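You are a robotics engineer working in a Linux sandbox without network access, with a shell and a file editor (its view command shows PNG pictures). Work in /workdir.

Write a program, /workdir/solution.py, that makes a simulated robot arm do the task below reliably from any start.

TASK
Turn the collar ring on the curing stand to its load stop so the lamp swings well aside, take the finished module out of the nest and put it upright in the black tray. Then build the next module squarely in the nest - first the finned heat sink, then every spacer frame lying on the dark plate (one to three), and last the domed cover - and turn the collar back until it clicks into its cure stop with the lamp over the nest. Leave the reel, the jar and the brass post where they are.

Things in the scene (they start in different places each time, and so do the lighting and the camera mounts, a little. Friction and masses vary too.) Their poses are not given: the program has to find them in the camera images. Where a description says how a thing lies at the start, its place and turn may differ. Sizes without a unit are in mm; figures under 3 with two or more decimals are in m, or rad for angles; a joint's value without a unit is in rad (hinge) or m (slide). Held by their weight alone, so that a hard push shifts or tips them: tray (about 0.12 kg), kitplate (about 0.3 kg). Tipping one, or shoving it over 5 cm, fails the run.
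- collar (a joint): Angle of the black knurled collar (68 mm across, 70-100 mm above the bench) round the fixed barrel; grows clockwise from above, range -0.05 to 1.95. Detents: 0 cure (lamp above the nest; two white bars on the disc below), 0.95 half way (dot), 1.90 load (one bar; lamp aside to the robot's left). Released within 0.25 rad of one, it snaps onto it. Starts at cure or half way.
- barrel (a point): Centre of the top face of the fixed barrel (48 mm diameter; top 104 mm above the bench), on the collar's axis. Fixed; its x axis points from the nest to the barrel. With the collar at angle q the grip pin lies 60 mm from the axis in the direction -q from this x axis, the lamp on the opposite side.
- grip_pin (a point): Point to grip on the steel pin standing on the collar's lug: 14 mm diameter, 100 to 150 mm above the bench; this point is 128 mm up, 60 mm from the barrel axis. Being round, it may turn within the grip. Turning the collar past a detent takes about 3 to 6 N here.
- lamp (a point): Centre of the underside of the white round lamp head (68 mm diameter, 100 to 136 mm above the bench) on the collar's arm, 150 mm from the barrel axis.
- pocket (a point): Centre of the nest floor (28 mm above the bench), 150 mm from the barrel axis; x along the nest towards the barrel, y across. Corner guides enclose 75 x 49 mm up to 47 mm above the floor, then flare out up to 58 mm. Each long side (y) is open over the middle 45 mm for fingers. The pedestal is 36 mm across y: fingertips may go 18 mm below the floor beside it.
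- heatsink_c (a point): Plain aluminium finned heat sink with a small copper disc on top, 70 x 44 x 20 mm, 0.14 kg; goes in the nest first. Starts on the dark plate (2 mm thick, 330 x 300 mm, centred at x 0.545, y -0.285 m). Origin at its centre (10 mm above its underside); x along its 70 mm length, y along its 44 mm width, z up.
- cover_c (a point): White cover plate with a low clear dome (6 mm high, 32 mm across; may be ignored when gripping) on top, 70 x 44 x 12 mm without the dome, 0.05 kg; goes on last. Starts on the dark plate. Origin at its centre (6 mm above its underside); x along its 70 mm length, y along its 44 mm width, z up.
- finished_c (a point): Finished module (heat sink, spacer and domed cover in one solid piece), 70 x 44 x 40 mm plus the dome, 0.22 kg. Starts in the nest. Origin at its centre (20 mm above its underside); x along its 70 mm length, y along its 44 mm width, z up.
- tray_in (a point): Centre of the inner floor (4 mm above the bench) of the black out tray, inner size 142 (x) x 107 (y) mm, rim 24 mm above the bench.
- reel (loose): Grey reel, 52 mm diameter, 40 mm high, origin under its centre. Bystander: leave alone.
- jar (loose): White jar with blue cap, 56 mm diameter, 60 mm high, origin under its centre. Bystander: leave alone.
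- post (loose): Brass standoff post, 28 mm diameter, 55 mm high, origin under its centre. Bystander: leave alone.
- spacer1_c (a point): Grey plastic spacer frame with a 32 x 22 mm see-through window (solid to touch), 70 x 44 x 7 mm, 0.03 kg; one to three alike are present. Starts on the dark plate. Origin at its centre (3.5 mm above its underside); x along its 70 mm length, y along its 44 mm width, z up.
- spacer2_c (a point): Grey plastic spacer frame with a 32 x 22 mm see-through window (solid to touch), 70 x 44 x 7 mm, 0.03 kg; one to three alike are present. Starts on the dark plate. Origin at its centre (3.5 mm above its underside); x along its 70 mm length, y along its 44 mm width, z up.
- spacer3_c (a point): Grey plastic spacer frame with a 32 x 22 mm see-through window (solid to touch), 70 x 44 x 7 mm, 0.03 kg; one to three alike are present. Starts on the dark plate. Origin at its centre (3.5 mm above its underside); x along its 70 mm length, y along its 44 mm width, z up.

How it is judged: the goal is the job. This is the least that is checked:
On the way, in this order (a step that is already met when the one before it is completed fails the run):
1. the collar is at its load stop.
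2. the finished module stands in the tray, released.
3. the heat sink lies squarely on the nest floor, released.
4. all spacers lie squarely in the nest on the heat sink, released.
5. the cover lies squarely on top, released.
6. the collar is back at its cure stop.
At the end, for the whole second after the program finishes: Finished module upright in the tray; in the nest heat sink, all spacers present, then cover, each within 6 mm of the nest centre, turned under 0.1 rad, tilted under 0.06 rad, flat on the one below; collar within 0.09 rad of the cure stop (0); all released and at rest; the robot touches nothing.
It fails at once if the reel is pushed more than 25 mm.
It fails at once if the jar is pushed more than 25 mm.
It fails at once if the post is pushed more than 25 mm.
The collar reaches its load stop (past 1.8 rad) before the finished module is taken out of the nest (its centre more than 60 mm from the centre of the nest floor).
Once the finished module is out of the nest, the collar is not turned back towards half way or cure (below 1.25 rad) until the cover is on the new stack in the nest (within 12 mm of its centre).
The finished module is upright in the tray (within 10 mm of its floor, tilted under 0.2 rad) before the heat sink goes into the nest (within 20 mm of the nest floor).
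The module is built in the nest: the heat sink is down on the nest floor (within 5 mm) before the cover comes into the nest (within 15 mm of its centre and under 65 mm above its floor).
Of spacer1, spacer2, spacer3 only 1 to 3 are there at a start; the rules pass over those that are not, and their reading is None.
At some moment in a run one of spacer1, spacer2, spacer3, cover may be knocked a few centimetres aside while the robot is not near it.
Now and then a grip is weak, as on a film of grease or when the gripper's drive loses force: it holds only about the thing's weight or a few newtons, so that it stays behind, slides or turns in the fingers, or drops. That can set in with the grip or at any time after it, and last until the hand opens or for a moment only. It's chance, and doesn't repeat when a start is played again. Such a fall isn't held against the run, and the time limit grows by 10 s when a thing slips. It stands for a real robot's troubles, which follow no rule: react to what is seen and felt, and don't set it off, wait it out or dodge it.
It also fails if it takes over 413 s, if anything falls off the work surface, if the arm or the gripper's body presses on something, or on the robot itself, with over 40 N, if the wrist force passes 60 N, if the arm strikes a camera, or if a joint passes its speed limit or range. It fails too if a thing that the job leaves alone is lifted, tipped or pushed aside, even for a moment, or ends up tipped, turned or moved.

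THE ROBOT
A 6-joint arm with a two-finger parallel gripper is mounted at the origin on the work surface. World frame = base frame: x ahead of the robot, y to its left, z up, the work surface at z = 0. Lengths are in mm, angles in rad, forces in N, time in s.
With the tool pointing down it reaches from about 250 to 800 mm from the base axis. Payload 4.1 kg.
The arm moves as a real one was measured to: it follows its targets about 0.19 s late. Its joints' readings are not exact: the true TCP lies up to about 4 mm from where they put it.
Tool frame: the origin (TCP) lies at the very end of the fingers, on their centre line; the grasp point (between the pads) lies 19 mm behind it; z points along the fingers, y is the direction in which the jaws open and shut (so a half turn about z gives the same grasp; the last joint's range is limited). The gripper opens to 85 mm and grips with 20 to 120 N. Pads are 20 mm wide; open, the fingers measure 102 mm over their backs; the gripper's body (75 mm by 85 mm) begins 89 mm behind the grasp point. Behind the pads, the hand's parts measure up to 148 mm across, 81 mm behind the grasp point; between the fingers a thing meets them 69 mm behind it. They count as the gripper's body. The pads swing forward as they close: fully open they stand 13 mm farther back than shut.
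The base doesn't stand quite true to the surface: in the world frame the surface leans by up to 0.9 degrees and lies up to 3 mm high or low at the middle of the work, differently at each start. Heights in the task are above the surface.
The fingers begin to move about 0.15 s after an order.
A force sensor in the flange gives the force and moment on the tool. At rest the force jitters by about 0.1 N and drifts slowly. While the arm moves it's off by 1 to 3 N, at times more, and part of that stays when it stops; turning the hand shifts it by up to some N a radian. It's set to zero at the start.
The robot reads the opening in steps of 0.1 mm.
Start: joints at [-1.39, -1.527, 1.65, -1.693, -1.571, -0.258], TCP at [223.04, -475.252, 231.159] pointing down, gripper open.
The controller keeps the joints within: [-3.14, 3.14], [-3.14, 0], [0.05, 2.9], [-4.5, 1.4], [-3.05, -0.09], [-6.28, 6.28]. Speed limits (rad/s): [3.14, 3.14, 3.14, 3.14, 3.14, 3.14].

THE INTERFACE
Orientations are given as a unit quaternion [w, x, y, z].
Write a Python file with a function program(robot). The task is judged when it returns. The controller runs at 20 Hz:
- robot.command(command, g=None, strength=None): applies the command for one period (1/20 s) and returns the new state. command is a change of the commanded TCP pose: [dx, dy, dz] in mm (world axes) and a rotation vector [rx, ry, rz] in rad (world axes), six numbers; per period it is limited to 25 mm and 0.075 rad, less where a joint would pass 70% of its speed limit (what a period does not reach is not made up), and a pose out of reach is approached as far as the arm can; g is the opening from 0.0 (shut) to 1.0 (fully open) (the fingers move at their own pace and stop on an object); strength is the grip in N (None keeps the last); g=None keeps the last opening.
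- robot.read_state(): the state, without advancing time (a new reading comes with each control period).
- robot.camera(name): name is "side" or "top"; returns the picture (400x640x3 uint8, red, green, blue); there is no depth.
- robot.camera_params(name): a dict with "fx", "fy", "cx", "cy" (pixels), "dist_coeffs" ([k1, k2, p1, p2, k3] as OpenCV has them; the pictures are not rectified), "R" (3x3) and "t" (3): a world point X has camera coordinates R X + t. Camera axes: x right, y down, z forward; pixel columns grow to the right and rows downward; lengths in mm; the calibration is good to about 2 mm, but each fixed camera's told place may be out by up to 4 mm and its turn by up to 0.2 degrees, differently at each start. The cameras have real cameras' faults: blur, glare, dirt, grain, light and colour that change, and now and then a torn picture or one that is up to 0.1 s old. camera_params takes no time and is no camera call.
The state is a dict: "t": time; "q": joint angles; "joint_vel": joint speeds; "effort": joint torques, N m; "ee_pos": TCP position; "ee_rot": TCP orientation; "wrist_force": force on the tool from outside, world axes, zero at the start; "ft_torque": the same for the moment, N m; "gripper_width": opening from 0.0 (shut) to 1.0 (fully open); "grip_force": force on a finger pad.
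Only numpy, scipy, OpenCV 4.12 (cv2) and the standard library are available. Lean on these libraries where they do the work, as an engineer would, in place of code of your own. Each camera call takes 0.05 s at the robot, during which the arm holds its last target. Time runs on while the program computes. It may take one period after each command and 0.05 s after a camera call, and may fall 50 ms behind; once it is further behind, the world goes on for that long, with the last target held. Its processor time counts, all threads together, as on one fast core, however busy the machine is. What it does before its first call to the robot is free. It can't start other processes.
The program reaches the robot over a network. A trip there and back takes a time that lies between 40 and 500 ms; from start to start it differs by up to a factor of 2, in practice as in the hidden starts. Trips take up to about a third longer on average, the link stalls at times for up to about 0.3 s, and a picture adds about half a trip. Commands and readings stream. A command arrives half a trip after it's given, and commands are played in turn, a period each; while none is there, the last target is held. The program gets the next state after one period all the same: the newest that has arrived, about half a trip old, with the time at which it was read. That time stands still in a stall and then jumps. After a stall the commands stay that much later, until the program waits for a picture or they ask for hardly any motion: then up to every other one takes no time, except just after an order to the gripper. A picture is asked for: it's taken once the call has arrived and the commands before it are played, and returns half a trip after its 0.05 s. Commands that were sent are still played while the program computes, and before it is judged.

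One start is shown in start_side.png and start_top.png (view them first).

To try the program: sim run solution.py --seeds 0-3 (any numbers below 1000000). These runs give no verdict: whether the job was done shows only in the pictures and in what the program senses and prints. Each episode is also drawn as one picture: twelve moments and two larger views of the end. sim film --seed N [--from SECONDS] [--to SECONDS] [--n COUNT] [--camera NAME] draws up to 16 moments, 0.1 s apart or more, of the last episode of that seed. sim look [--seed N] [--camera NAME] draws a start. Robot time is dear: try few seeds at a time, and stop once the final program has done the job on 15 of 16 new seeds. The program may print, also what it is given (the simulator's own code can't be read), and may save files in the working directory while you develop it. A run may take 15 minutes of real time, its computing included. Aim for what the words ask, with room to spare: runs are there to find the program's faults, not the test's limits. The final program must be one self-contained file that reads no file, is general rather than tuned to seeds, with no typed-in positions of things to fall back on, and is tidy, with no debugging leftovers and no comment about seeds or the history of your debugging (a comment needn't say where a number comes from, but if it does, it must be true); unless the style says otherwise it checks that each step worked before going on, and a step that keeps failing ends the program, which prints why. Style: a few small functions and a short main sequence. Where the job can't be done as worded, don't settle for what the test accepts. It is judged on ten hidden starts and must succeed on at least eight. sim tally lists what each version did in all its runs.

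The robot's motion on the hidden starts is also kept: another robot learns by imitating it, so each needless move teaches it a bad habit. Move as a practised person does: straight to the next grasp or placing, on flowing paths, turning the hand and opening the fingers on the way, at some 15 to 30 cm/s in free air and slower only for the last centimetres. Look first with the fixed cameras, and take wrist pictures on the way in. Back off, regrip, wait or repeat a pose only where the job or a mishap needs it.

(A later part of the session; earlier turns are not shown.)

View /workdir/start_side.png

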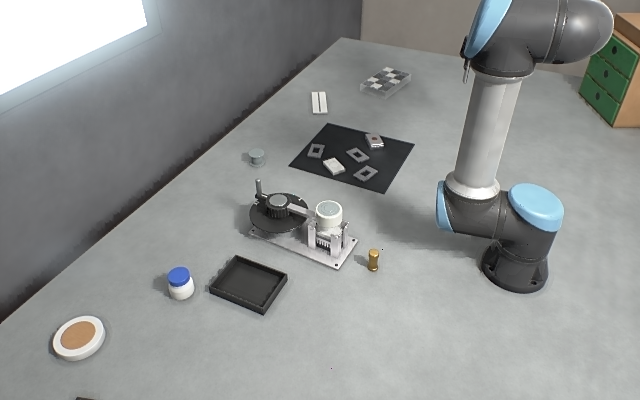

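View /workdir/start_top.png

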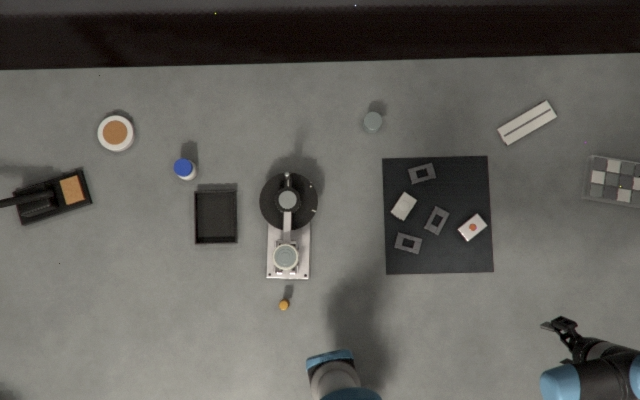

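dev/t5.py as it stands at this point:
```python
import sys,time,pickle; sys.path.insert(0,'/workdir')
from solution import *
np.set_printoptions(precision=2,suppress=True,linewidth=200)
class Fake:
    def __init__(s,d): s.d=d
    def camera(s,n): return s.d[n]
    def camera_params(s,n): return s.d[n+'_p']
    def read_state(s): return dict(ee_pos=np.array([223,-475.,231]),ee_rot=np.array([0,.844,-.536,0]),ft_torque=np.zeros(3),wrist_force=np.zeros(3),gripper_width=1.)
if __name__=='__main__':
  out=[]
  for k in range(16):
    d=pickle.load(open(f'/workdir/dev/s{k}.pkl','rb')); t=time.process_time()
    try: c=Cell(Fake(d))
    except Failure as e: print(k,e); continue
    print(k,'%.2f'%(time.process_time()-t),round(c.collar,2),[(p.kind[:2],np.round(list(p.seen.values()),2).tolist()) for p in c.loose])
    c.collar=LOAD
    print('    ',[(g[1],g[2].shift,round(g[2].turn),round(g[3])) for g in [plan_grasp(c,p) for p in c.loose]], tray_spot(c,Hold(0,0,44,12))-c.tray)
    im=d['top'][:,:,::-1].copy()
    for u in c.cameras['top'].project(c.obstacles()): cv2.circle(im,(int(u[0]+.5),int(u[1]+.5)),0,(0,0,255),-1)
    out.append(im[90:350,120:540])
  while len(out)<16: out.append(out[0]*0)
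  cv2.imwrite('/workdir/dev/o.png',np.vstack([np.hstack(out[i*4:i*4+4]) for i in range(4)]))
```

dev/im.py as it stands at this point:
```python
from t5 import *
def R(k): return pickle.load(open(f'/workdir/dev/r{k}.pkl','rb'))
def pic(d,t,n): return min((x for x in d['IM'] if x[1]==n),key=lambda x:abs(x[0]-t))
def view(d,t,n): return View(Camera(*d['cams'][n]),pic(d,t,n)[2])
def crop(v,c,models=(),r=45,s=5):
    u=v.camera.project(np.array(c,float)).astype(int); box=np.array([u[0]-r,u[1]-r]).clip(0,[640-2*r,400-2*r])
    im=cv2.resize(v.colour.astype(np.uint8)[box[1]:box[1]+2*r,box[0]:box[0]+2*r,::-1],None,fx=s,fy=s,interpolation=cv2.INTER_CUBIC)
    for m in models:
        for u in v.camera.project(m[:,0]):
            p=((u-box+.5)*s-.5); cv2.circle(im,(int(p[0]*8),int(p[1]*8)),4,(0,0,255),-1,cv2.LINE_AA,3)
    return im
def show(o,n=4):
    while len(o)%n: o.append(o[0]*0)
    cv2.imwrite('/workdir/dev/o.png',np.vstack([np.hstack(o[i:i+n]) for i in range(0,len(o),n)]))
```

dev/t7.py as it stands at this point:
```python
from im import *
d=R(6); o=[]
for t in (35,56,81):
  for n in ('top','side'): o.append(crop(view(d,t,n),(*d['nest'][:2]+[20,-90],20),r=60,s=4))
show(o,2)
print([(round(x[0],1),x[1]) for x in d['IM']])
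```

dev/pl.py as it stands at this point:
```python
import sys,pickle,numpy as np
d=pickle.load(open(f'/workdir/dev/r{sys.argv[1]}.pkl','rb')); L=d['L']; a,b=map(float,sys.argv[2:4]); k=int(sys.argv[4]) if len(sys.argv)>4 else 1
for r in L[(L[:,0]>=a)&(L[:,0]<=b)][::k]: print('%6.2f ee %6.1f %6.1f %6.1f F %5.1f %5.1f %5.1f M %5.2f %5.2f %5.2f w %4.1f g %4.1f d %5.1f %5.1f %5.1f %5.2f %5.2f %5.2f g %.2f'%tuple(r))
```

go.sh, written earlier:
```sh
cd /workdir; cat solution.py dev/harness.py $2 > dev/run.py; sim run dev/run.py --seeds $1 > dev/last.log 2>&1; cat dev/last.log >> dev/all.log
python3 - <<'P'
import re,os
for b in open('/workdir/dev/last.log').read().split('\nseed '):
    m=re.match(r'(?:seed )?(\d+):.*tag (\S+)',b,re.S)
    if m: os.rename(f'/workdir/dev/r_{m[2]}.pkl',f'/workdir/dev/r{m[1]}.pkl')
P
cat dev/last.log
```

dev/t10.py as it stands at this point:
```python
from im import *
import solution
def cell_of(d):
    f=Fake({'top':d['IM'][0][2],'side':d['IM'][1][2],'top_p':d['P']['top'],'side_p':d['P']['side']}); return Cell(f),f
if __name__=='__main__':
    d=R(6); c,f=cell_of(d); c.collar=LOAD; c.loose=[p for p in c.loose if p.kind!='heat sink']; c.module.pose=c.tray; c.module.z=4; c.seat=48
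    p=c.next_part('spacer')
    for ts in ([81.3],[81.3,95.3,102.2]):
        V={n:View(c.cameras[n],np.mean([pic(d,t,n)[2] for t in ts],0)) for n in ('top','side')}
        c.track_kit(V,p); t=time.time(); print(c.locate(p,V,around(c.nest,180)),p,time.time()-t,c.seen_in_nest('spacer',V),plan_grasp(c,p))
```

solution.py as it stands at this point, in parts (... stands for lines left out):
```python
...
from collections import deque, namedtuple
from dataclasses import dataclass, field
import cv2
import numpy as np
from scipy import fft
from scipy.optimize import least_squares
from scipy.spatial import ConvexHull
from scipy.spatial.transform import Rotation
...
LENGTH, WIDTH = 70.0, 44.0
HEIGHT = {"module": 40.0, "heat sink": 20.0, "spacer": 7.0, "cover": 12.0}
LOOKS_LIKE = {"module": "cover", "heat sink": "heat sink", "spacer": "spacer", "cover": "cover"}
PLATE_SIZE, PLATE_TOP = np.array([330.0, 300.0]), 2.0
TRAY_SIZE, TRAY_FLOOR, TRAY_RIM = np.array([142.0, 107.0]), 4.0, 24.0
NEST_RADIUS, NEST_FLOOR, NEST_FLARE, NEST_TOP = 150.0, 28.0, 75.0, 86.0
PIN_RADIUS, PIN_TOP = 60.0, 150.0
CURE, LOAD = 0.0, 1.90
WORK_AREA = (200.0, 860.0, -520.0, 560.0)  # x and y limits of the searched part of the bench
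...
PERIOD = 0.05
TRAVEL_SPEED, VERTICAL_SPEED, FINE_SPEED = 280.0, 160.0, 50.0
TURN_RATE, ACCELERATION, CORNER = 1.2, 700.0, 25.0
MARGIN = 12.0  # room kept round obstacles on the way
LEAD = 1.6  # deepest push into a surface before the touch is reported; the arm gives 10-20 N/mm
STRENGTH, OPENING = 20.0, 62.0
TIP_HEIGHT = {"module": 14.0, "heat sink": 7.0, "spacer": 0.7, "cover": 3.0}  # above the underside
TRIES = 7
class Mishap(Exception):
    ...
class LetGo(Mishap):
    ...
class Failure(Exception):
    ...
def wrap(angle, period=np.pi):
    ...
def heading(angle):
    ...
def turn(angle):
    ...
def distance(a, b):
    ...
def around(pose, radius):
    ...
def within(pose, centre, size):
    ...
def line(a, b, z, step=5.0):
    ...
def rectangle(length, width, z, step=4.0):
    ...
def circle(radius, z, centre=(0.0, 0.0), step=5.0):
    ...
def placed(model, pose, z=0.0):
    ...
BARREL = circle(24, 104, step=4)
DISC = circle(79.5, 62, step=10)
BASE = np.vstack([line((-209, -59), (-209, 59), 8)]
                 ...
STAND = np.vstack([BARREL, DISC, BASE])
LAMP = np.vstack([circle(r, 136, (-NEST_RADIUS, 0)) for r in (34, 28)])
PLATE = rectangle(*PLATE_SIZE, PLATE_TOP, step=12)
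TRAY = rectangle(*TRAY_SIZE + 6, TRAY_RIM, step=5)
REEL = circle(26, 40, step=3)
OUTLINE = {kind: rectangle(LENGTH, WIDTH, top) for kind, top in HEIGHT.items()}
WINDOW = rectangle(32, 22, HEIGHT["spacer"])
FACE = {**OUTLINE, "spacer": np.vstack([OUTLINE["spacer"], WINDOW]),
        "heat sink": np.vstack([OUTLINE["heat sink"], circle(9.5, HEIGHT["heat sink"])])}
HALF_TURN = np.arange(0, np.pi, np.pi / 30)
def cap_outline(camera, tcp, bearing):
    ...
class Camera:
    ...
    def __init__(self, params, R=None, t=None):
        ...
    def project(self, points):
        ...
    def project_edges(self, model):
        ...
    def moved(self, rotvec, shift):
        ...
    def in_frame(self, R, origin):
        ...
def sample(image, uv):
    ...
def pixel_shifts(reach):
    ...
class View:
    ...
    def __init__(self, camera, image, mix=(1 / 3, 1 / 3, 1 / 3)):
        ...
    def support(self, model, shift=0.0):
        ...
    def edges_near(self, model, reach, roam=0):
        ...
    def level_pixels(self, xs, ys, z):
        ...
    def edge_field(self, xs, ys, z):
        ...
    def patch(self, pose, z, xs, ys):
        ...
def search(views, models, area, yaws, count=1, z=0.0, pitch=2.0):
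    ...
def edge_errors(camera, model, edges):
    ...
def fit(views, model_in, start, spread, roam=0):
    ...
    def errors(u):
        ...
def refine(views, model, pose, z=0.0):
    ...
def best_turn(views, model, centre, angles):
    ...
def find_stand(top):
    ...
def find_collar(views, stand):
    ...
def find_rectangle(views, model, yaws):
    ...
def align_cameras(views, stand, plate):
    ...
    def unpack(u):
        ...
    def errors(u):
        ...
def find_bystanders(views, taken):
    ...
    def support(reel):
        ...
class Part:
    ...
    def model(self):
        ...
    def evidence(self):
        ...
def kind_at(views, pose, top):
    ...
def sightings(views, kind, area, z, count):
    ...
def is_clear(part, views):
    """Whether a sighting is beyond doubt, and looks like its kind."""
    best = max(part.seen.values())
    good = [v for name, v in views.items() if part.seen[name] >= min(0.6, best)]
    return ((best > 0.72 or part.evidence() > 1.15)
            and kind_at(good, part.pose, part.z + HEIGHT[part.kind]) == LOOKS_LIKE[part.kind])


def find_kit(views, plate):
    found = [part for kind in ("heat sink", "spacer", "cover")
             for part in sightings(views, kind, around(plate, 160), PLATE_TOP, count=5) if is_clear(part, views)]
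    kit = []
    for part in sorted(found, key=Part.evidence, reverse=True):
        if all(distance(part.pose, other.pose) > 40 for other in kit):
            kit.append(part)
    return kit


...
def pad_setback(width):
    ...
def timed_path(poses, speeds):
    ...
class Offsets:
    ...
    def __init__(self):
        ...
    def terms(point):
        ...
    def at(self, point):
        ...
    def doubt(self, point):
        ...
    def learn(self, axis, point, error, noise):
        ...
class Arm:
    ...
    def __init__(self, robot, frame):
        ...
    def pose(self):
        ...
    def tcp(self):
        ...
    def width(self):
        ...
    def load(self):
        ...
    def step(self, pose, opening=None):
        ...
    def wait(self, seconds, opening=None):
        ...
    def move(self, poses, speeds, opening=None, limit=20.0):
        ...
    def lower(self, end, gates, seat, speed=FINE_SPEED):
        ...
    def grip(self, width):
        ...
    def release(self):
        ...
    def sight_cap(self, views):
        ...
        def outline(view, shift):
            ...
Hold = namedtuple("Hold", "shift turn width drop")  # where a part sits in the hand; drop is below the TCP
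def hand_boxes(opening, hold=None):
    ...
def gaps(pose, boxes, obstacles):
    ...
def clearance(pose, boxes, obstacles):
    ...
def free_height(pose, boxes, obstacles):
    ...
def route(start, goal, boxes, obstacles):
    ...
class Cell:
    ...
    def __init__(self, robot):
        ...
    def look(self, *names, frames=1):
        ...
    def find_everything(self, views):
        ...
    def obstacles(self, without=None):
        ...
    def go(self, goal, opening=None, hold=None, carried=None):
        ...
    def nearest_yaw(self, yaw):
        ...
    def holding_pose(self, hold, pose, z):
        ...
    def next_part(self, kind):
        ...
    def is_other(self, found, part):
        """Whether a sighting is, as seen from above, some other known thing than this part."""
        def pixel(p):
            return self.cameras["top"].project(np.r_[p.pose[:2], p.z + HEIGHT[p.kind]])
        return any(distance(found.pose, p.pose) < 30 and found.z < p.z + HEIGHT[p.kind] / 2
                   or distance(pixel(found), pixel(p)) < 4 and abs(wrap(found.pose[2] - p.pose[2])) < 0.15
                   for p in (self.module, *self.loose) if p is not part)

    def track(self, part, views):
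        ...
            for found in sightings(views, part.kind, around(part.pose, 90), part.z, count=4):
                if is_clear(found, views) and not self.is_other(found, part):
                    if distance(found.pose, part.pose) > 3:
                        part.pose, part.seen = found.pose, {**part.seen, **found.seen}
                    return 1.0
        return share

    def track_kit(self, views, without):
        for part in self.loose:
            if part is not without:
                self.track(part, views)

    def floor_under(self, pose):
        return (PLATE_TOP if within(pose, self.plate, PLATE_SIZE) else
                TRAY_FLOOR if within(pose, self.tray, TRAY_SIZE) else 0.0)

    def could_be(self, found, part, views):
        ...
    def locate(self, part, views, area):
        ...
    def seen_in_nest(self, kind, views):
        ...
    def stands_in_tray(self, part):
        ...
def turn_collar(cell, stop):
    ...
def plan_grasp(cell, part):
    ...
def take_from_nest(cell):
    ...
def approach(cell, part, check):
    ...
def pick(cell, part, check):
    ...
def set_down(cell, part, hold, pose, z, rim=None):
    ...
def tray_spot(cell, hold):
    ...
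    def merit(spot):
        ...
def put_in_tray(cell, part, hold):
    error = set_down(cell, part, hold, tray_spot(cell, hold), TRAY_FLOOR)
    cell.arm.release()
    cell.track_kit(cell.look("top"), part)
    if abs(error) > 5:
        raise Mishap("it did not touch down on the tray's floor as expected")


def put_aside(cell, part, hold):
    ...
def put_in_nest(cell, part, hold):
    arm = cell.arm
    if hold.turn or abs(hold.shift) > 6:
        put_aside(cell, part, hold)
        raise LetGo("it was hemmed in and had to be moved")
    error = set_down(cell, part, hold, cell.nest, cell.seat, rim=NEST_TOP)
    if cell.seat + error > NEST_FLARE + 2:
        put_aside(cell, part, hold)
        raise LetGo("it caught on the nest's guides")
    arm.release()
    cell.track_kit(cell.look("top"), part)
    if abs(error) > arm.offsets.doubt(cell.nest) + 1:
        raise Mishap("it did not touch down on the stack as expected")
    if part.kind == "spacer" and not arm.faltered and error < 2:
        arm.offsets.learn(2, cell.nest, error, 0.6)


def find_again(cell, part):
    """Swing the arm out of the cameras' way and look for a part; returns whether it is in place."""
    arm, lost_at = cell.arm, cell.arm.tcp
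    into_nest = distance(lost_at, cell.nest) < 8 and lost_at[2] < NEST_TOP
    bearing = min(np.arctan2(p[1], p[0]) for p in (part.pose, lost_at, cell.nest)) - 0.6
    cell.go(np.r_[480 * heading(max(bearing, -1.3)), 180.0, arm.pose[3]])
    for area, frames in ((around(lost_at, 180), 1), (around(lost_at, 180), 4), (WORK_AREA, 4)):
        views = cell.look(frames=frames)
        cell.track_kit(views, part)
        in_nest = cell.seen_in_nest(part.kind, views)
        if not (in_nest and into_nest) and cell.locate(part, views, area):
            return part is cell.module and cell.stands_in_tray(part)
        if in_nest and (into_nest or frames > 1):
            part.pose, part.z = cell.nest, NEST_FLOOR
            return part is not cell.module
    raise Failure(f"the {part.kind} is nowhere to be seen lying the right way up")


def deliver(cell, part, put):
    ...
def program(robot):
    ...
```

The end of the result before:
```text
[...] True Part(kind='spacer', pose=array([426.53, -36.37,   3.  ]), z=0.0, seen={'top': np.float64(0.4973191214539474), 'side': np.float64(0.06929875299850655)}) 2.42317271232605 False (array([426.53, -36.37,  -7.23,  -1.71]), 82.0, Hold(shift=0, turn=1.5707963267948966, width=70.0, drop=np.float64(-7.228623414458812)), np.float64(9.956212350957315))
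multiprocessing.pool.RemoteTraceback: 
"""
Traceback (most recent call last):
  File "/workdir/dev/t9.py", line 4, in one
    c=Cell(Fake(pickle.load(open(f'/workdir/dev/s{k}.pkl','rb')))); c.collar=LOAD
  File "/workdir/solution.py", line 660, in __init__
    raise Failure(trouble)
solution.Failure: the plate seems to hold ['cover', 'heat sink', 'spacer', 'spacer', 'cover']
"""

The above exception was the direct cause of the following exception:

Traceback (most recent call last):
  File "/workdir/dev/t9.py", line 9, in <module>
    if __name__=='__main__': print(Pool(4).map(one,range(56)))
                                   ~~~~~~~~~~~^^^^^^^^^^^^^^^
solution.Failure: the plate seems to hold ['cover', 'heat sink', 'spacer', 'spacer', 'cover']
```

```bash
cd /workdir/dev; cat > t11.py <<'E'
from t5 import *
import solution
from multiprocessing import Pool
def one(k):
    out=[]
    def fk(views,plate):
        A=[(p,is_clear(p,views)) for kind in ("heat sink","spacer","cover") for p in sightings(views,kind,around(plate,160),2.,5)]
        kit=find_kit(views,plate)
        for p,c in A:
            real=[q for q in kit if distance(q.pose,p.pose)<10]
            if c and (not real or real[0].kind!=p.kind) or not real and p.evidence()>.95 or c and [q.kind for q in kit].count('cover')>1: out.append((k,p.kind,c,p.pose,np.array(list(p.seen.values())),real and real[0].kind))
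        return kit
    solution.find_kit=fk; solution.TRIES=1
    try: c=Cell(Fake(pickle.load(open(f'/workdir/dev/s{k}.pkl','rb')))); r=c.bystanders[2][:,0].mean(0)[:2].round().tolist() if len(c.bystanders)>2 else None
    except Failure as e: r=e
    return out,r
if __name__=='__main__':
    R=Pool(4).map(one,range(56))
    for o,_ in R:
        for l in o: print(*l)
    print([r for _,r in R])
E
OMP_NUM_THREADS=1 python3 t11.py
```

```text
4 heat sink False [ 518.9  -255.88    2.06] [0.36 0.77] []
5 cover False [ 686.09 -169.24    1.58] [0.57 0.45] []
8 heat sink False [ 417.74 -338.85    1.65] [0.37 0.86] []
12 heat sink False [ 555.45 -211.17    0.26] [0.49 0.76] []
12 heat sink False [ 428.79 -213.48    0.24] [0.5  0.69] []
14 heat sink True [ 616.72 -251.78    0.65] [0.97 0.93] heat sink
14 heat sink False [ 451.28 -370.33    1.63] [0.5  0.74] []
14 heat sink False [ 537.45 -365.27    1.55] [0.51 0.69] []
14 spacer True [ 538.97 -376.49    1.53] [0.93 0.87] spacer
14 spacer True [ 453.55 -381.19    1.56] [0.95 0.78] spacer
14 cover True [ 433.07 -291.53    0.  ] [0.97 0.94] cover
14 cover True [ 495.48 -378.84    1.57] [0.52 0.66] cover
15 heat sink False [ 636.78 -240.37    2.2 ] [0.32 0.92] []
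15 cover False [ 545.85 -348.92    0.52] [0.39 0.62] []
16 heat sink False [ 644.56 -174.58    1.67] [0.41 0.72] []
17 heat sink False [ 446.58 -154.39   -0.06] [0.22 0.82] []
18 cover False [ 402.03 -376.68    1.59] [0.42 0.58] []
19 heat sink False [ 438.97 -184.24    1.84] [0.45 0.89] []
19 heat sink False [ 442.48 -298.69    1.13] [0.31 0.83] []
20 heat sink False [ 447.36 -262.98    2.13] [0.33 0.87] []
23 heat sink False [ 616.87 -296.33    2.15] [0.28 0.86] []
23 heat sink False [ 607.96 -174.96    0.41] [0.34 0.77] []
25 cover False [ 396.34 -216.17    1.56] [0.48 0.48] []
28 heat sink False [ 642.07 -173.09    0.9 ] [0.44 0.63] []
28 cover False [ 401.36 -308.61    1.58] [0.49 0.48] []
30 heat sink False [ 636.66 -221.72    1.1 ] [0.39 0.63] []
33 heat sink False [ 443.41 -366.17    2.75] [0.17 0.81] []
34 heat sink False [ 589.66 -190.15    0.32] [0.36 0.82] []
34 heat sink False [ 537.93 -324.92    2.56] [0.43 0.67] []
34 heat sink False [ 644.25 -284.08    0.09] [0.39 0.65] []
37 heat sink False [ 435.54 -167.65    1.62] [0.51 0.8 ] []
38 heat sink False [ 598.73 -272.59    0.32] [0.43 0.86] []
38 spacer False [ 570.92 -192.57    2.16] [0.44 0.65] []
39 heat sink False [ 545.22 -232.73    1.96] [0.34 0.89] []
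39 heat sink False [ 425.27 -307.19    0.17] [0.36 0.78] []
42 heat sink False [ 562.26 -230.34    0.44] [0.34 0.73] []
47 spacer False [ 443.93 -245.13    2.73] [0.28 0.71] []
50 heat sink False [ 510.31 -251.51    1.02] [0.16 0.86] []
51 heat sink False [ 630.66 -164.18    1.55] [0.38 0.67] []
52 heat sink False [ 474.08 -345.47    1.85] [0.34 0.87] []
53 heat sink True [ 540.43 -356.12    1.69] [0.42 0.91] []
53 heat sink False [ 622.88 -167.06    2.86] [0.18 0.87] []
53 heat sink False [ 449.9  -186.59    3.08] [0.38 0.66] []
54 heat sink False [ 578.01 -203.62    0.61] [0.23 0.85] []
[[824.0, -90.0], [786.0, -80.0], [810.0, -102.0], [778.0, -90.0], [772.0, -52.0], [784.0, -134.0], [838.0, -80.0], [788.0, -126.0], [772.0, -92.0], [768.0, -80.0], None, [796.0, -146.0], [776.0, -50.0], [762.0, -114.0], Failure("the plate seems to hold ['cover', 'heat sink', 'spacer', 'spacer', 'cover']"), [776.0, -104.0], [822.0, -24.0], [798.0, -116.0], [774.0, -146.0], None, [830.0, -104.0], [756.0, -120.0], [770.0, -114.0], [786.0, -52.0], [810.0, -146.0], [808.0, -114.0], [814.0, -100.0], [800.0, -98.0], [830.0, -58.0], [806.0, -126.0], [776.0, -70.0], [812.0, -118.0], [814.0, -92.0], [834.0, -50.0], [808.0, -154.0], [810.0, -82.0], [792.0, -96.0], [794.0, -92.0], [782.0, -34.0], [836.0, -94.0], [760.0, -106.0], [804.0, -48.0], None, [818.0, -132.0], [768.0, -80.0], [764.0, -92.0], None, [772.0, -76.0], [838.0, -62.0], [806.0, -54.0], [778.0, -56.0], [816.0, -88.0], None, [790.0, -62.0], [822.0, -110.0], [770.0, -114.0]]
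```

```bash
cd /workdir; python3 - <<'E'
s=open('solution.py').read()
def rep(a,b):
    global s
    assert s.count(a)==1,(s.count(a),a); s=s.replace(a,b)
rep('''        if all(distance(part.pose, other.pose) > 40 for other in kit):
''','''        if all(distance(part.pose, other.pose) > WIDTH - 2 and (other.kind != part.kind or part.kind == "spacer")
               for other in kit):
''')
rep("distance(found.pose, p.pose) < 30 and","distance(found.pose, p.pose) < WIDTH - 3 and")
rep("(best > 0.72 or part.evidence() > 1.15)",'(best > 0.72 or part.kind == "spacer" and part.evidence() > 1.15)')
open('solution.py','w').write(s)
E
cd dev; OMP_NUM_THREADS=1 python3 t11.py | grep -v False | cut -c1-200
(cat drop.py; echo "_plan={'spacer':[75,30],'cover':[10],'heat sink':[35]}") > d1.py
(cat drop.py; echo "_plan={'module':[60],'spacer':[110],'cover':[60]}") > d2.py
bash go.sh 8 dev/d1.py | grep -v learn; bash go.sh 13 dev/d2.py | grep -v learn
```

```text
53 heat sink True [ 540.43 -356.12    1.69] [0.42 0.91] []
[[824.0, -90.0], [786.0, -80.0], [810.0, -102.0], [778.0, -90.0], [772.0, -52.0], [784.0, -134.0], [838.0, -80.0], [788.0, -126.0], [772.0, -92.0], [768.0, -80.0], None, [796.0, -146.0], [776.0, -50.0
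seed 8: ran (39.38 s, 6.07 s of it while the program computed)
  peaks (forces smoothed over 0.04 s; joint_speed as a share of its limit): {'wrist_N': 14.22, 'joint_speed': 0.39}
  printed:
      1.7 find_everything None ['spacer', 'cover', 'spacer', 'heat sink'] q 0.94
      9.9 grip w 42.7 f 22.8 load [-0.8  0.2  5.6] dur 0.6
     14.0 lower end 9.8 gates [43.1 43.1 20.6] -> 17.7  dur 2.2 lat 1.6 Fz 6.2
     14.0 set_down module err 2.0 
     19.4 lower end 6.7 gates [1.6] -> None  dur 0.1 lat 0.0 Fz 1.3
     20.1 grip w 42.3 f 22.4 load [0.  0.4 2.9] dur 0.6
    DROP heat sink 35
    heat sink: it slipped out of the fingers
     27.1 track cover ['top', 'side'] 1.0 [ 614.8 -224.3    2.8] [ 619.7 -153.     2.8]
     27.1 seen_in_nest False
     28.5 locate False Part(kind='heat sink', pose=array([ 540.1, -393.3,    3.1]), z=2.0, seen={'top': np.float64(0.958587690212172), 'side': np.float64(0.7468487670843836)})
     31.1 seen_in_nest False
     32.5 locate False Part(kind='heat sink', pose=array([ 540.1, -393.3,    3.1]), z=2.0, seen={'top': np.float64(0.958587690212172), 'side': np.float64(0.7468487670843836)})
     35.2 seen_in_nest False
     37.4 locate False Part(kind='heat sink', pose=array([ 540.1, -393.3,    3.1]), z=2.0, seen={'top': np.float64(0.958587690212172), 'side': np.float64(0.7468487670843836)})
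    stopped: the heat sink is nowhere to be seen lying the right way up
     37.4 tag 9.099
    module off [-0.6  0.3  0. ]
seed 8 drawn, picture: /workdir/pics/film_71_8.png
1 run
seed 13: stopped at 23.17 s: the program stopped with an error, or used up its computing time (23.17 s, 1.36 s of it while the program computed)
  peaks (forces smoothed over 0.04 s; joint_speed as a share of its limit): {'wrist_N': 6.72, 'joint_speed': 0.48}
  printed:
    Traceback (most recent call last):
      File "/workdir/dev/run.py", line 1039, in program
        try: _program(R)
             ~~~~~~~~^^^
      File "/workdir/dev/run.py", line 989, in program
        deliver(cell, cell.module, put_in_tray)
        ~~~~~~~^^^^^^^^^^^^^^^^^^^^^^^^^^^^^^^^
      File "/workdir/dev/run.py", line 973, in deliver
        return put(cell, part, pick(cell, part, check=not just_found))
                               ~~~~^^^^^^^^^^^^^^^^^^^^^^^^^^^^^^^^^^
      File "/workdir/dev/run.py", line 1059, in pick
        _C.update(c=cell,part=part); return _pick(cell,part,check)
                                            ~~~~~^^^^^^^^^^^^^^^^^
      File "/workdir/dev/run.py", line 868, in pick
        pose, opening, hold, sure = approach(cell, part, check)
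                                    ~~~~~~~~^^^^^^^^^^^^^^^^^^^
      File "/workdir/dev/run.py", line 854, in approach
        seen = {p: cell.track(p, views) for p in cell.loose if distance(p.pose, pose) < 130}[part]
               ~~~~~~~~~~~~~~~~~~~~~~~~~~~~~~~~~~~~~~~~~~~~~~~~~~~~~~~~~~~~~~~~~~~~~~~~~~~~~^^^^^^
    KeyError: Part(kind='module', pose=array([451.8, 285.2,   1.2]), z=0.0, seen={'top': np.float64(0.9539576465149662), 'side': np.float64(0.963493262360478)})
      1.7 find_everything None ['cover', 'spacer', 'heat sink'] q 0.96
      9.7 grip w 42.7 f 22.8 load [-0.6 -0.4  6.1] dur 0.6
    DROP module 60
    module: it slipped out of the fingers
     14.9 seen_in_nest False
     15.1 locate True Part(kind='module', pose=array([451.8, 285.2,   1.2]), z=0.0, seen={'top': np.float64(0.9539576465149662), 'side': np.float64(0.963493262360478)})
     19.2 lower end 11.7 gates [ 5.5 38.5 33.7] -> None  dur 1.5 lat 0.1 Fz 1.7
     19.9 grip w 42.7 f 23.0 load [-0.5  0.1  4.8] dur 0.6
    module: it slipped out of the fingers
     22.4 tag 46.182
    module off [-0.8  3.7 -0. ]
seed 13 drawn, picture: /workdir/pics/film_72_13.png
1 run
```

```bash
cd /workdir/dev; cat > t7.py <<'E'
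from im import *
d=R(8); o=[]
for n in ('top','side'): o.append(crop(view(d,35,n),(*d['nest'][:2],60),r=40,s=8))
show(o,2)
E
python3 t7.py; python3 pl.py 13 19.7 22.5 2
```

View /workdir/dev/o.png

```text
 19.73 ee  449.6  282.2   15.3 F   1.6   2.0   0.6 M  0.00 -0.03 -0.03 w 61.9 g  0.0 d  -0.0  -0.0   0.0  0.00  0.00  0.00 g 0.35
 19.83 ee  449.6  282.2   15.1 F   1.6   1.9   0.8 M  0.02 -0.03 -0.02 w 48.6 g  0.0 d  -0.0  -0.0   0.0  0.00  0.00  0.00 g 0.35
 19.93 ee  449.9  282.3   15.3 F   1.4   1.4   4.8 M  0.02  0.13 -0.01 w 42.7 g 23.0 d  -0.0  -0.0   0.0  0.00  0.00  0.00 g 0.35
 20.03 ee  449.9  282.3   15.3 F   1.3   1.8   5.0 M -0.02  0.20 -0.02 w 42.7 g 23.0 d   0.0  -0.0   2.6  0.00  0.00  0.00 g 0.35
 20.13 ee  449.9  282.3   15.2 F   2.4   1.3   2.1 M  0.06 -0.22 -0.03 w 42.7 g 22.1 d   0.0  -0.0   6.0  0.00  0.00  0.00 g 0.35
 20.23 ee  449.7  282.3   15.1 F   1.7   1.5   0.1 M  0.03 -0.19 -0.02 w 43.3 g 10.9 d  -1.2   2.0   5.3 -0.00  0.00 -0.01 g 0.35
 20.31 ee  449.6  282.2   15.6 F   2.0   1.9  -1.0 M -0.03 -0.16 -0.02 w 43.3 g 10.8 d  -3.2   5.3   1.7 -0.00  0.00 -0.04 g 0.35
 20.39 ee  449.5  282.1   18.2 F   1.8   1.2  -2.0 M -0.06 -0.14 -0.03 w 43.3 g 10.1 d  -4.7   7.8   0.9 -0.00  0.00 -0.06 g 0.35
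 20.53 ee  449.3  283.0   29.9 F   3.1   1.0  -1.3 M -0.13 -0.17 -0.04 w 43.3 g  7.8 d  -4.9   8.0   0.9 -0.00  0.00 -0.06 g 0.35
 20.58 ee  448.6  284.4   34.6 F   3.5   0.9  -1.4 M -0.16 -0.19 -0.02 w 43.1 g  8.6 d  -4.9   8.0   0.5 -0.00  0.00 -0.06 g 0.35
 20.73 ee  442.5  294.9   43.6 F   3.4  -0.2   0.8 M -0.08 -0.06 -0.04 w 31.2 g  0.0 d  -4.9   8.0   0.2 -0.00  0.00 -0.06 g 0.35
 20.83 ee  434.2  308.7   47.2 F   1.3   3.5   0.6 M -0.02 -0.06 -0.03 w 29.9 g  0.0 d  -0.0  -0.0   0.0  0.00  0.00  0.00 g 0.68
 20.93 ee  425.3  323.6   49.3 F   3.1   3.9   0.7 M -0.00 -0.05 -0.01 w 29.9 g  0.0 d  -0.0  -0.0   0.0  0.00  0.00  0.00 g 0.68
 21.02 ee  417.5  336.6   50.5 F   3.7   1.9   0.1 M  0.08  0.01 -0.04 w 29.9 g  0.0 d   0.4  -0.7   0.2  0.00 -0.00  0.00 g 0.68
 21.13 ee  409.6  349.3   51.3 F   2.7   2.3   0.2 M  0.11  0.03 -0.03 w 32.4 g  0.0 d   1.8  -3.0   1.1  0.00 -0.00  0.02 g 0.68
 21.22 ee  407.1  353.2   51.5 F   3.4   3.0   0.4 M  0.05  0.00 -0.01 w 44.6 g  0.0 d   3.3  -5.4   2.0  0.00 -0.00  0.04 g 0.68
 21.31 ee  406.0  354.9   51.6 F   3.7   2.5   0.5 M  0.05 -0.03 -0.03 w 57.3 g  0.0 d   4.7  -7.7   2.9  0.00 -0.00  0.06 g 0.68
 21.43 ee  406.6  353.7   52.4 F   2.3   2.0   0.4 M  0.08  0.00 -0.01 w 58.0 g  0.0 d   4.8  -7.9   2.9  0.00 -0.00  0.06 g 0.73
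 21.50 ee  408.4  350.8   53.5 F   2.2   1.7  -0.2 M  0.08  0.02  0.00 w 58.0 g  0.0 d   4.0  -6.6   2.5  0.00 -0.00  0.05 g 0.73
 21.51 ee  408.7  350.3   53.7 F   2.1   2.5  -0.9 M  0.08  0.03  0.02 w 58.0 g  0.0 d   2.5  -4.2   1.6  0.00 -0.00  0.03 g 0.73
 21.51 ee  408.7  350.3   53.7 F   2.1   2.5  -0.9 M  0.08  0.03  0.02 w 58.0 g  0.0 d   1.1  -1.8   0.7  0.00 -0.00  0.01 g 0.73
```

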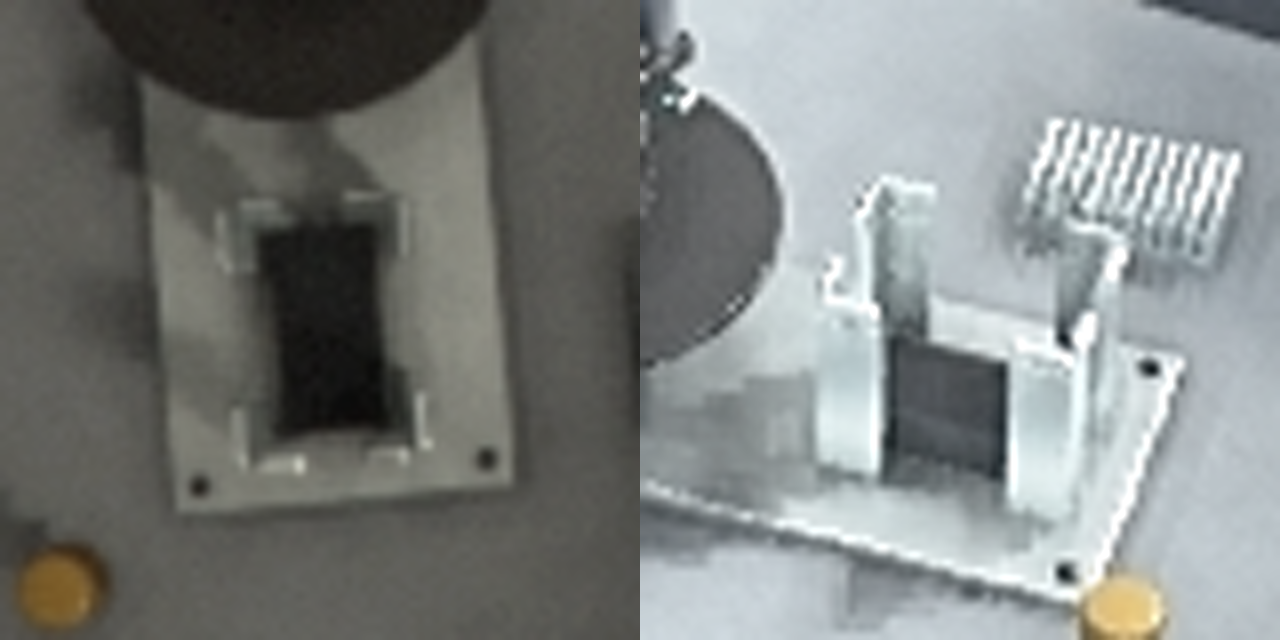

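```bash
cd /workdir; python3 - <<'E'
s=open('solution.py').read()
def rep(a,b):
    global s
    assert s.count(a)==1,(s.count(a),a); s=s.replace(a,b)
rep('''        seen = {p: cell.track(p, views) for p in cell.loose if distance(p.pose, pose) < 130}[part]
''','''        cell.track_kit(views, part, reach=130)
        seen = cell.track(part, views)
''')
rep('''    def track_kit(self, views, without):
        for part in self.loose:
            if part is not without:
                self.track(part, views)
''','''    def track_others(self, part, views, reach=np.inf):
        for other in self.loose:
            if other is not part and distance(other.pose, part.pose) < reach:
                self.track(other, views)
''')
s=s.replace("track_kit(views, part","track_others(part, views").replace('track_kit(cell.look("top"), part)','track_others(part, cell.look("top"))')
open('solution.py','w').write(s)
E
cd dev; sed -i 's/c.track_kit(V,p)/c.track_others(p,V)/' t10.py
(cat drop.py; echo "_plan={'spacer':[75,9],'cover':[6],'heat sink':[3]}") > d1.py
bash go.sh 8 dev/d1.py | grep -v learn; bash go.sh 13 dev/d2.py | grep -v learn
```

```text
seed 8: ran (98.63 s, 6.5 s of it while the program computed)
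  peaks (forces smoothed over 0.04 s; joint_speed as a share of its limit): {'wrist_N': 36.91, 'joint_speed': 0.46}
  printed:
      2.6 find_everything None ['spacer', 'cover', 'spacer', 'heat sink'] q 0.94
     10.8 grip w 42.7 f 22.4 load [0.1 0.2 2.7] dur 0.6
     14.9 lower end 9.8 gates [43.1 43.1 20.6] -> 17.7  dur 2.2 lat 1.5 Fz 5.2
     14.9 set_down module err 1.9 
     20.4 lower end 6.7 gates [1.6] -> None  dur 0.1 lat 0.0 Fz 0.2
     21.2 grip w 42.3 f 22.2 load [0.1 0.3 2.2] dur 0.7
    DROP heat sink 3
    heat sink: it slipped out of the fingers
     28.3 track cover ['top', 'side'] 1.0 [ 614.9 -224.3    2.8] [ 619.7 -153.     2.8]
     28.3 seen_in_nest True
     33.4 lower end -12.6 gates [1.1] -> -4.3  dur 2.0 lat 2.0 Fz 8.1
     34.3 grip w 42.2 f 21.0 load [ 0.4 -0.2  1.9] dur 0.6
    DROP spacer 75
    DROP spacer 9
    spacer: it slipped out of the fingers
     40.4 seen_in_nest False
     41.8 locate True Part(kind='spacer', pose=array([452.9,  30.1,   0.1]), z=0.0, seen={'top': np.float64(0.8188892259337485), 'side': np.float64(0.2507174130795567)})
     48.2 lower end -19.2 gates [-2.4 -2.4 -5.8] -> -13.3  dur 3.2 lat 6.2 Fz 16.8
     49.1 grip w 68.1 f 20.9 load [-0.8  0.1  5.4] dur 0.6
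     52.8 lower end -8.8 gates [37.2  4.2 -2.7] -> -5.0  dur 2.4 lat 2.5 Fz 9.1
     52.8 set_down spacer err 0.2 
    spacer: it was hemmed in and had to be moved
     57.5 lower end -9.8 gates [-1.7] -> -4.9  dur 1.4 lat 1.9 Fz 8.3
     58.4 grip w 42.2 f 20.5 load [0.1 0.  3.3] dur 0.6
     63.7 lower end 42.1 gates [92.1 54.1 49.7] -> 45.3  dur 3.5 lat 0.8 Fz 6.9
     63.7 set_down spacer err -1.1 
     69.0 lower end -9.7 gates [-1.8] -> -4.6  dur 1.3 lat 1.9 Fz 9.1
     69.9 grip w 42.2 f 20.9 load [ 0.  -0.1  1.4] dur 0.6
     75.0 lower end 49.9 gates [92.1 61.1 55.9] -> 54.3  dur 2.6 lat 2.2 Fz 10.8
     75.0 set_down spacer err 0.9 
     78.5 lower end 2.7 gates [-1.7] -> None  dur 0.1 lat 0.0 Fz 0.6
     79.2 grip w 42.3 f 21.9 load [-0.   0.3  4.2] dur 0.6
    DROP cover 6
    cover: it slipped out of the fingers
     84.7 seen_in_nest True
     86.1 locate False Part(kind='cover', pose=array([ 619.7, -153. ,    2.8]), z=2.0, seen={'top': np.float64(0.9671758759742038), 'side': np.float64(0.9061738244067998)})
     88.8 seen_in_nest True
     90.1 locate False Part(kind='cover', pose=array([ 619.7, -153. ,    2.8]), z=2.0, seen={'top': np.float64(0.9671758759742038), 'side': np.float64(0.9061738244067998)})
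    done
     96.6 tag 9.099
    module off [-0.7  0.2  0. ]
seed 8 drawn, picture: /workdir/pics/film_73_8.png
1 run
seed 13: ran (106.7 s, 2.08 s of it while the program computed)
  peaks (forces smoothed over 0.04 s; joint_speed as a share of its limit): {'wrist_N': 34.48, 'joint_speed': 0.45}
  printed:
      1.4 find_everything None ['cover', 'spacer', 'heat sink'] q 0.96
      9.5 grip w 42.7 f 22.8 load [-0.6 -0.3  5.3] dur 0.6
    DROP module 60
    module: it slipped out of the fingers
     14.5 seen_in_nest True
     14.6 locate True Part(kind='module', pose=array([454.4, 285.9,   1.7]), z=0.0, seen={'top': np.float64(0.9544977337877414), 'side': np.float64(0.97203416562642)})
     18.8 lower end 11.7 gates [ 5.5 38.5 33.7] -> None  dur 1.5 lat 0.1 Fz 1.2
     19.5 grip w 42.7 f 23.0 load [-1.  -0.5  5.5] dur 0.6
     23.7 lower end 8.8 gates [43.1 43.1 21.6] -> 16.5  dur 2.6 lat 1.3 Fz 3.6
     23.7 set_down module err 0.8 
     29.6 lower end 6.7 gates [1.5] -> None  dur 0.1 lat 0.0 Fz 0.2
     30.3 grip w 42.4 f 22.3 load [ 0.2 -0.1  2.6] dur 0.6
     36.3 lower end 27.5 gates [105.1  47.1  36.9] -> 31.9  dur 3.6 lat 1.7 Fz 9.0
     36.3 set_down heat sink err -0.8 
     42.3 lower end -13.0 gates [1.4] -> -3.2  dur 1.8 lat 1.4 Fz 9.5
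     43.2 grip w 42.2 f 20.7 load [-0.   0.1  2. ] dur 0.6
    DROP spacer 110
    spacer: it slipped out of the fingers
     49.4 seen_in_nest False
     50.3 locate True Part(kind='spacer', pose=array([476.6,  48.3,   3. ]), z=0.0, seen={'top': np.float64(0.5121945636203241), 'side': np.float64(0.14339464171296742)})
     56.6 lower end -19.3 gates [-2.3 -2.3 -5.8] -> -12.7  dur 2.9 lat 7.8 Fz 16.3
     57.5 grip w 68.3 f 21.3 load [ 0.5 -0.8  4.7] dur 0.6
     61.2 lower end -8.8 gates [37.2  4.2 -2.7] -> -4.7  dur 2.2 lat 1.1 Fz 6.2
     61.2 set_down spacer err 0.5 
    spacer: it was hemmed in and had to be moved
     65.7 lower end -9.8 gates [-1.7] -> -4.0  dur 1.2 lat 1.9 Fz 8.4
     66.6 grip w 42.2 f 21.1 load [ 0.3 -0.1  2.8] dur 0.6
     71.6 lower end 41.9 gates [92.1 54.1 49.9] -> 46.5  dur 3.1 lat 3.2 Fz 12.9
     71.6 set_down spacer err 0.1 
     75.9 grip w 42.3 f 20.9 load [-1.3  1.   6.4] dur 0.6
    DROP cover 60
    cover: it slipped out of the fingers
     81.7 seen_in_nest False
     81.8 locate True Part(kind='cover', pose=array([450.8,  24.7,   2.8]), z=0.0, seen={'top': np.float64(0.9562421266244266), 'side': np.float64(0.72981199614825)})
     85.8 lower end -4.9 gates [-3.4  1.6 -0.8] -> None  dur 1.0 lat 0.1 Fz 1.2
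     86.4 grip w 68.3 f 20.5 load [-2.2  0.6  7.8] dur 0.5
     89.9 lower end -6.0 gates [42.2  9.2 -0.9] -> -2.2  dur 2.1 lat 3.1 Fz 9.7
     89.9 set_down cover err 0.8 
    cover: it was hemmed in and had to be moved
     94.0 grip w 42.3 f 20.9 load [-1.5  1.1  8.2] dur 0.7
     98.5 lower end 52.2 gates [97.1 66.1 58.2] -> 56.3  dur 2.7 lat 2.6 Fz 10.1
     98.5 set_down cover err 0.5 
    done
    104.6 tag 46.182
    module off [-2.3  0.   0. ]
seed 13 drawn, picture: /workdir/pics/film_74_13.png
1 run
```

View /workdir/pics/film_73_8.png

```bash
cd /workdir/dev; cat > t7.py <<'E'
from im import *
o=[]
for k,t in ((8,28),(8,88),(8,99),(13,14),(13,107)):
  d=R(k)
  for n in ('top','side'): o.append(crop(view(d,t,n),(*d['nest'][:2],60),r=30,s=7))
  L=d['L']; i=np.linalg.norm(L[:,4:7],axis=1).argmax(); print(L[i,:12])
show(o[::2]+o[1::2],5)
E
python3 t7.py
```

View /workdir/dev/o.png

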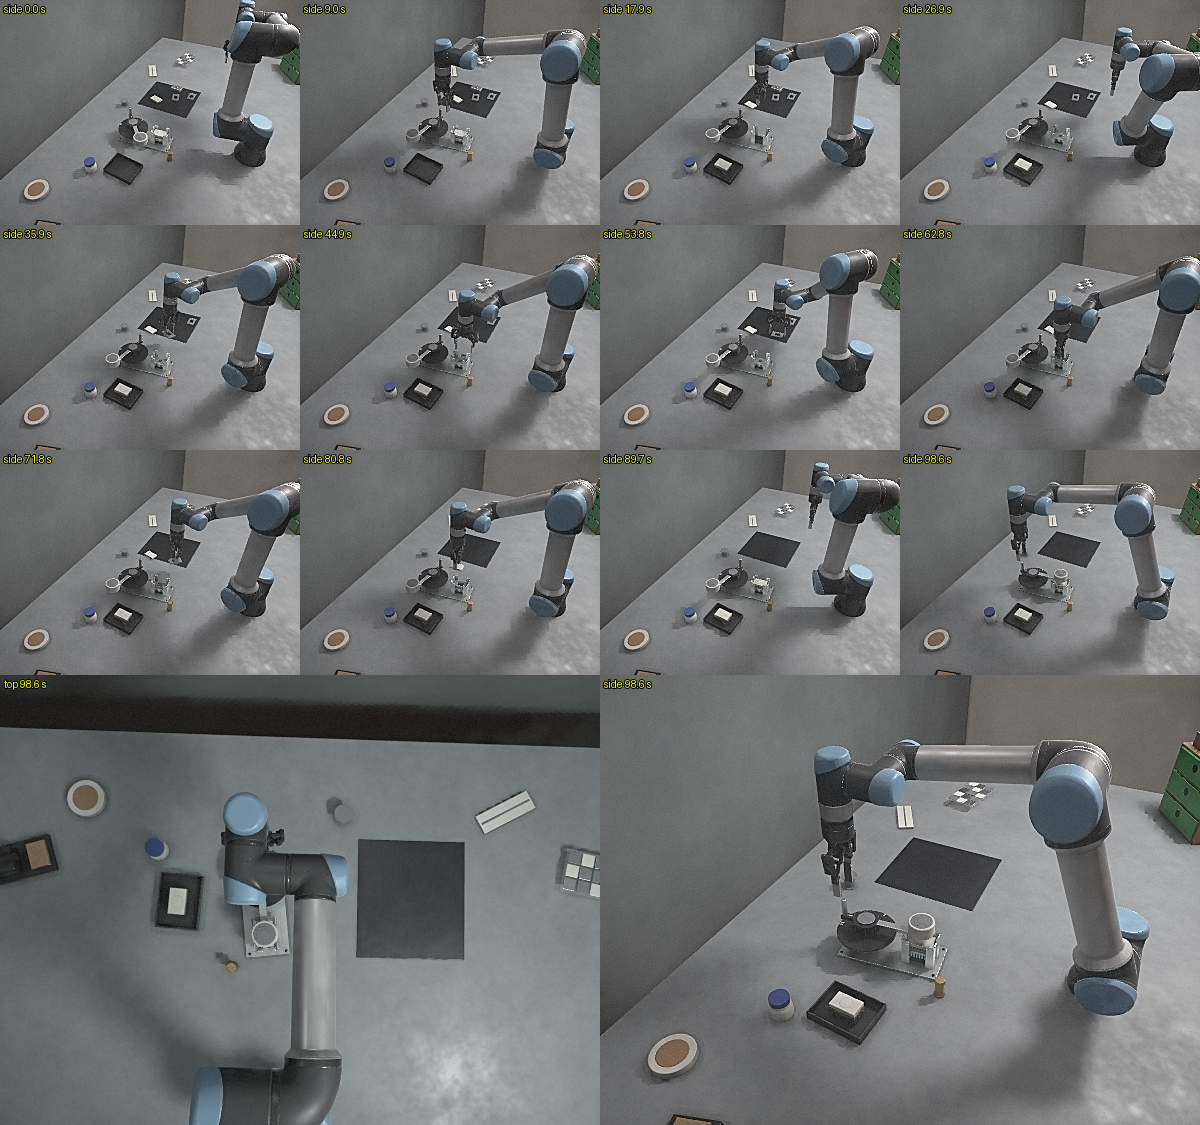

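```text
[ 48.38 452.12  30.42 -11.33 -14.41   4.79  33.96   0.83   4.29   0.03  82.    16.87]
[ 48.38 452.12  30.42 -11.33 -14.41   4.79  33.96   0.83   4.29   0.03  82.    16.87]
[ 48.38 452.12  30.42 -11.33 -14.41   4.79  33.96   0.83   4.29   0.03  82.    16.87]
[ 56.77 474.67  45.33 -10.69 -11.88   3.    34.03   0.58   4.77  -0.05  82.    16.66]
[ 56.77 474.67  45.33 -10.69 -11.88   3.    34.03   0.58   4.77  -0.05  82.    16.66]
```

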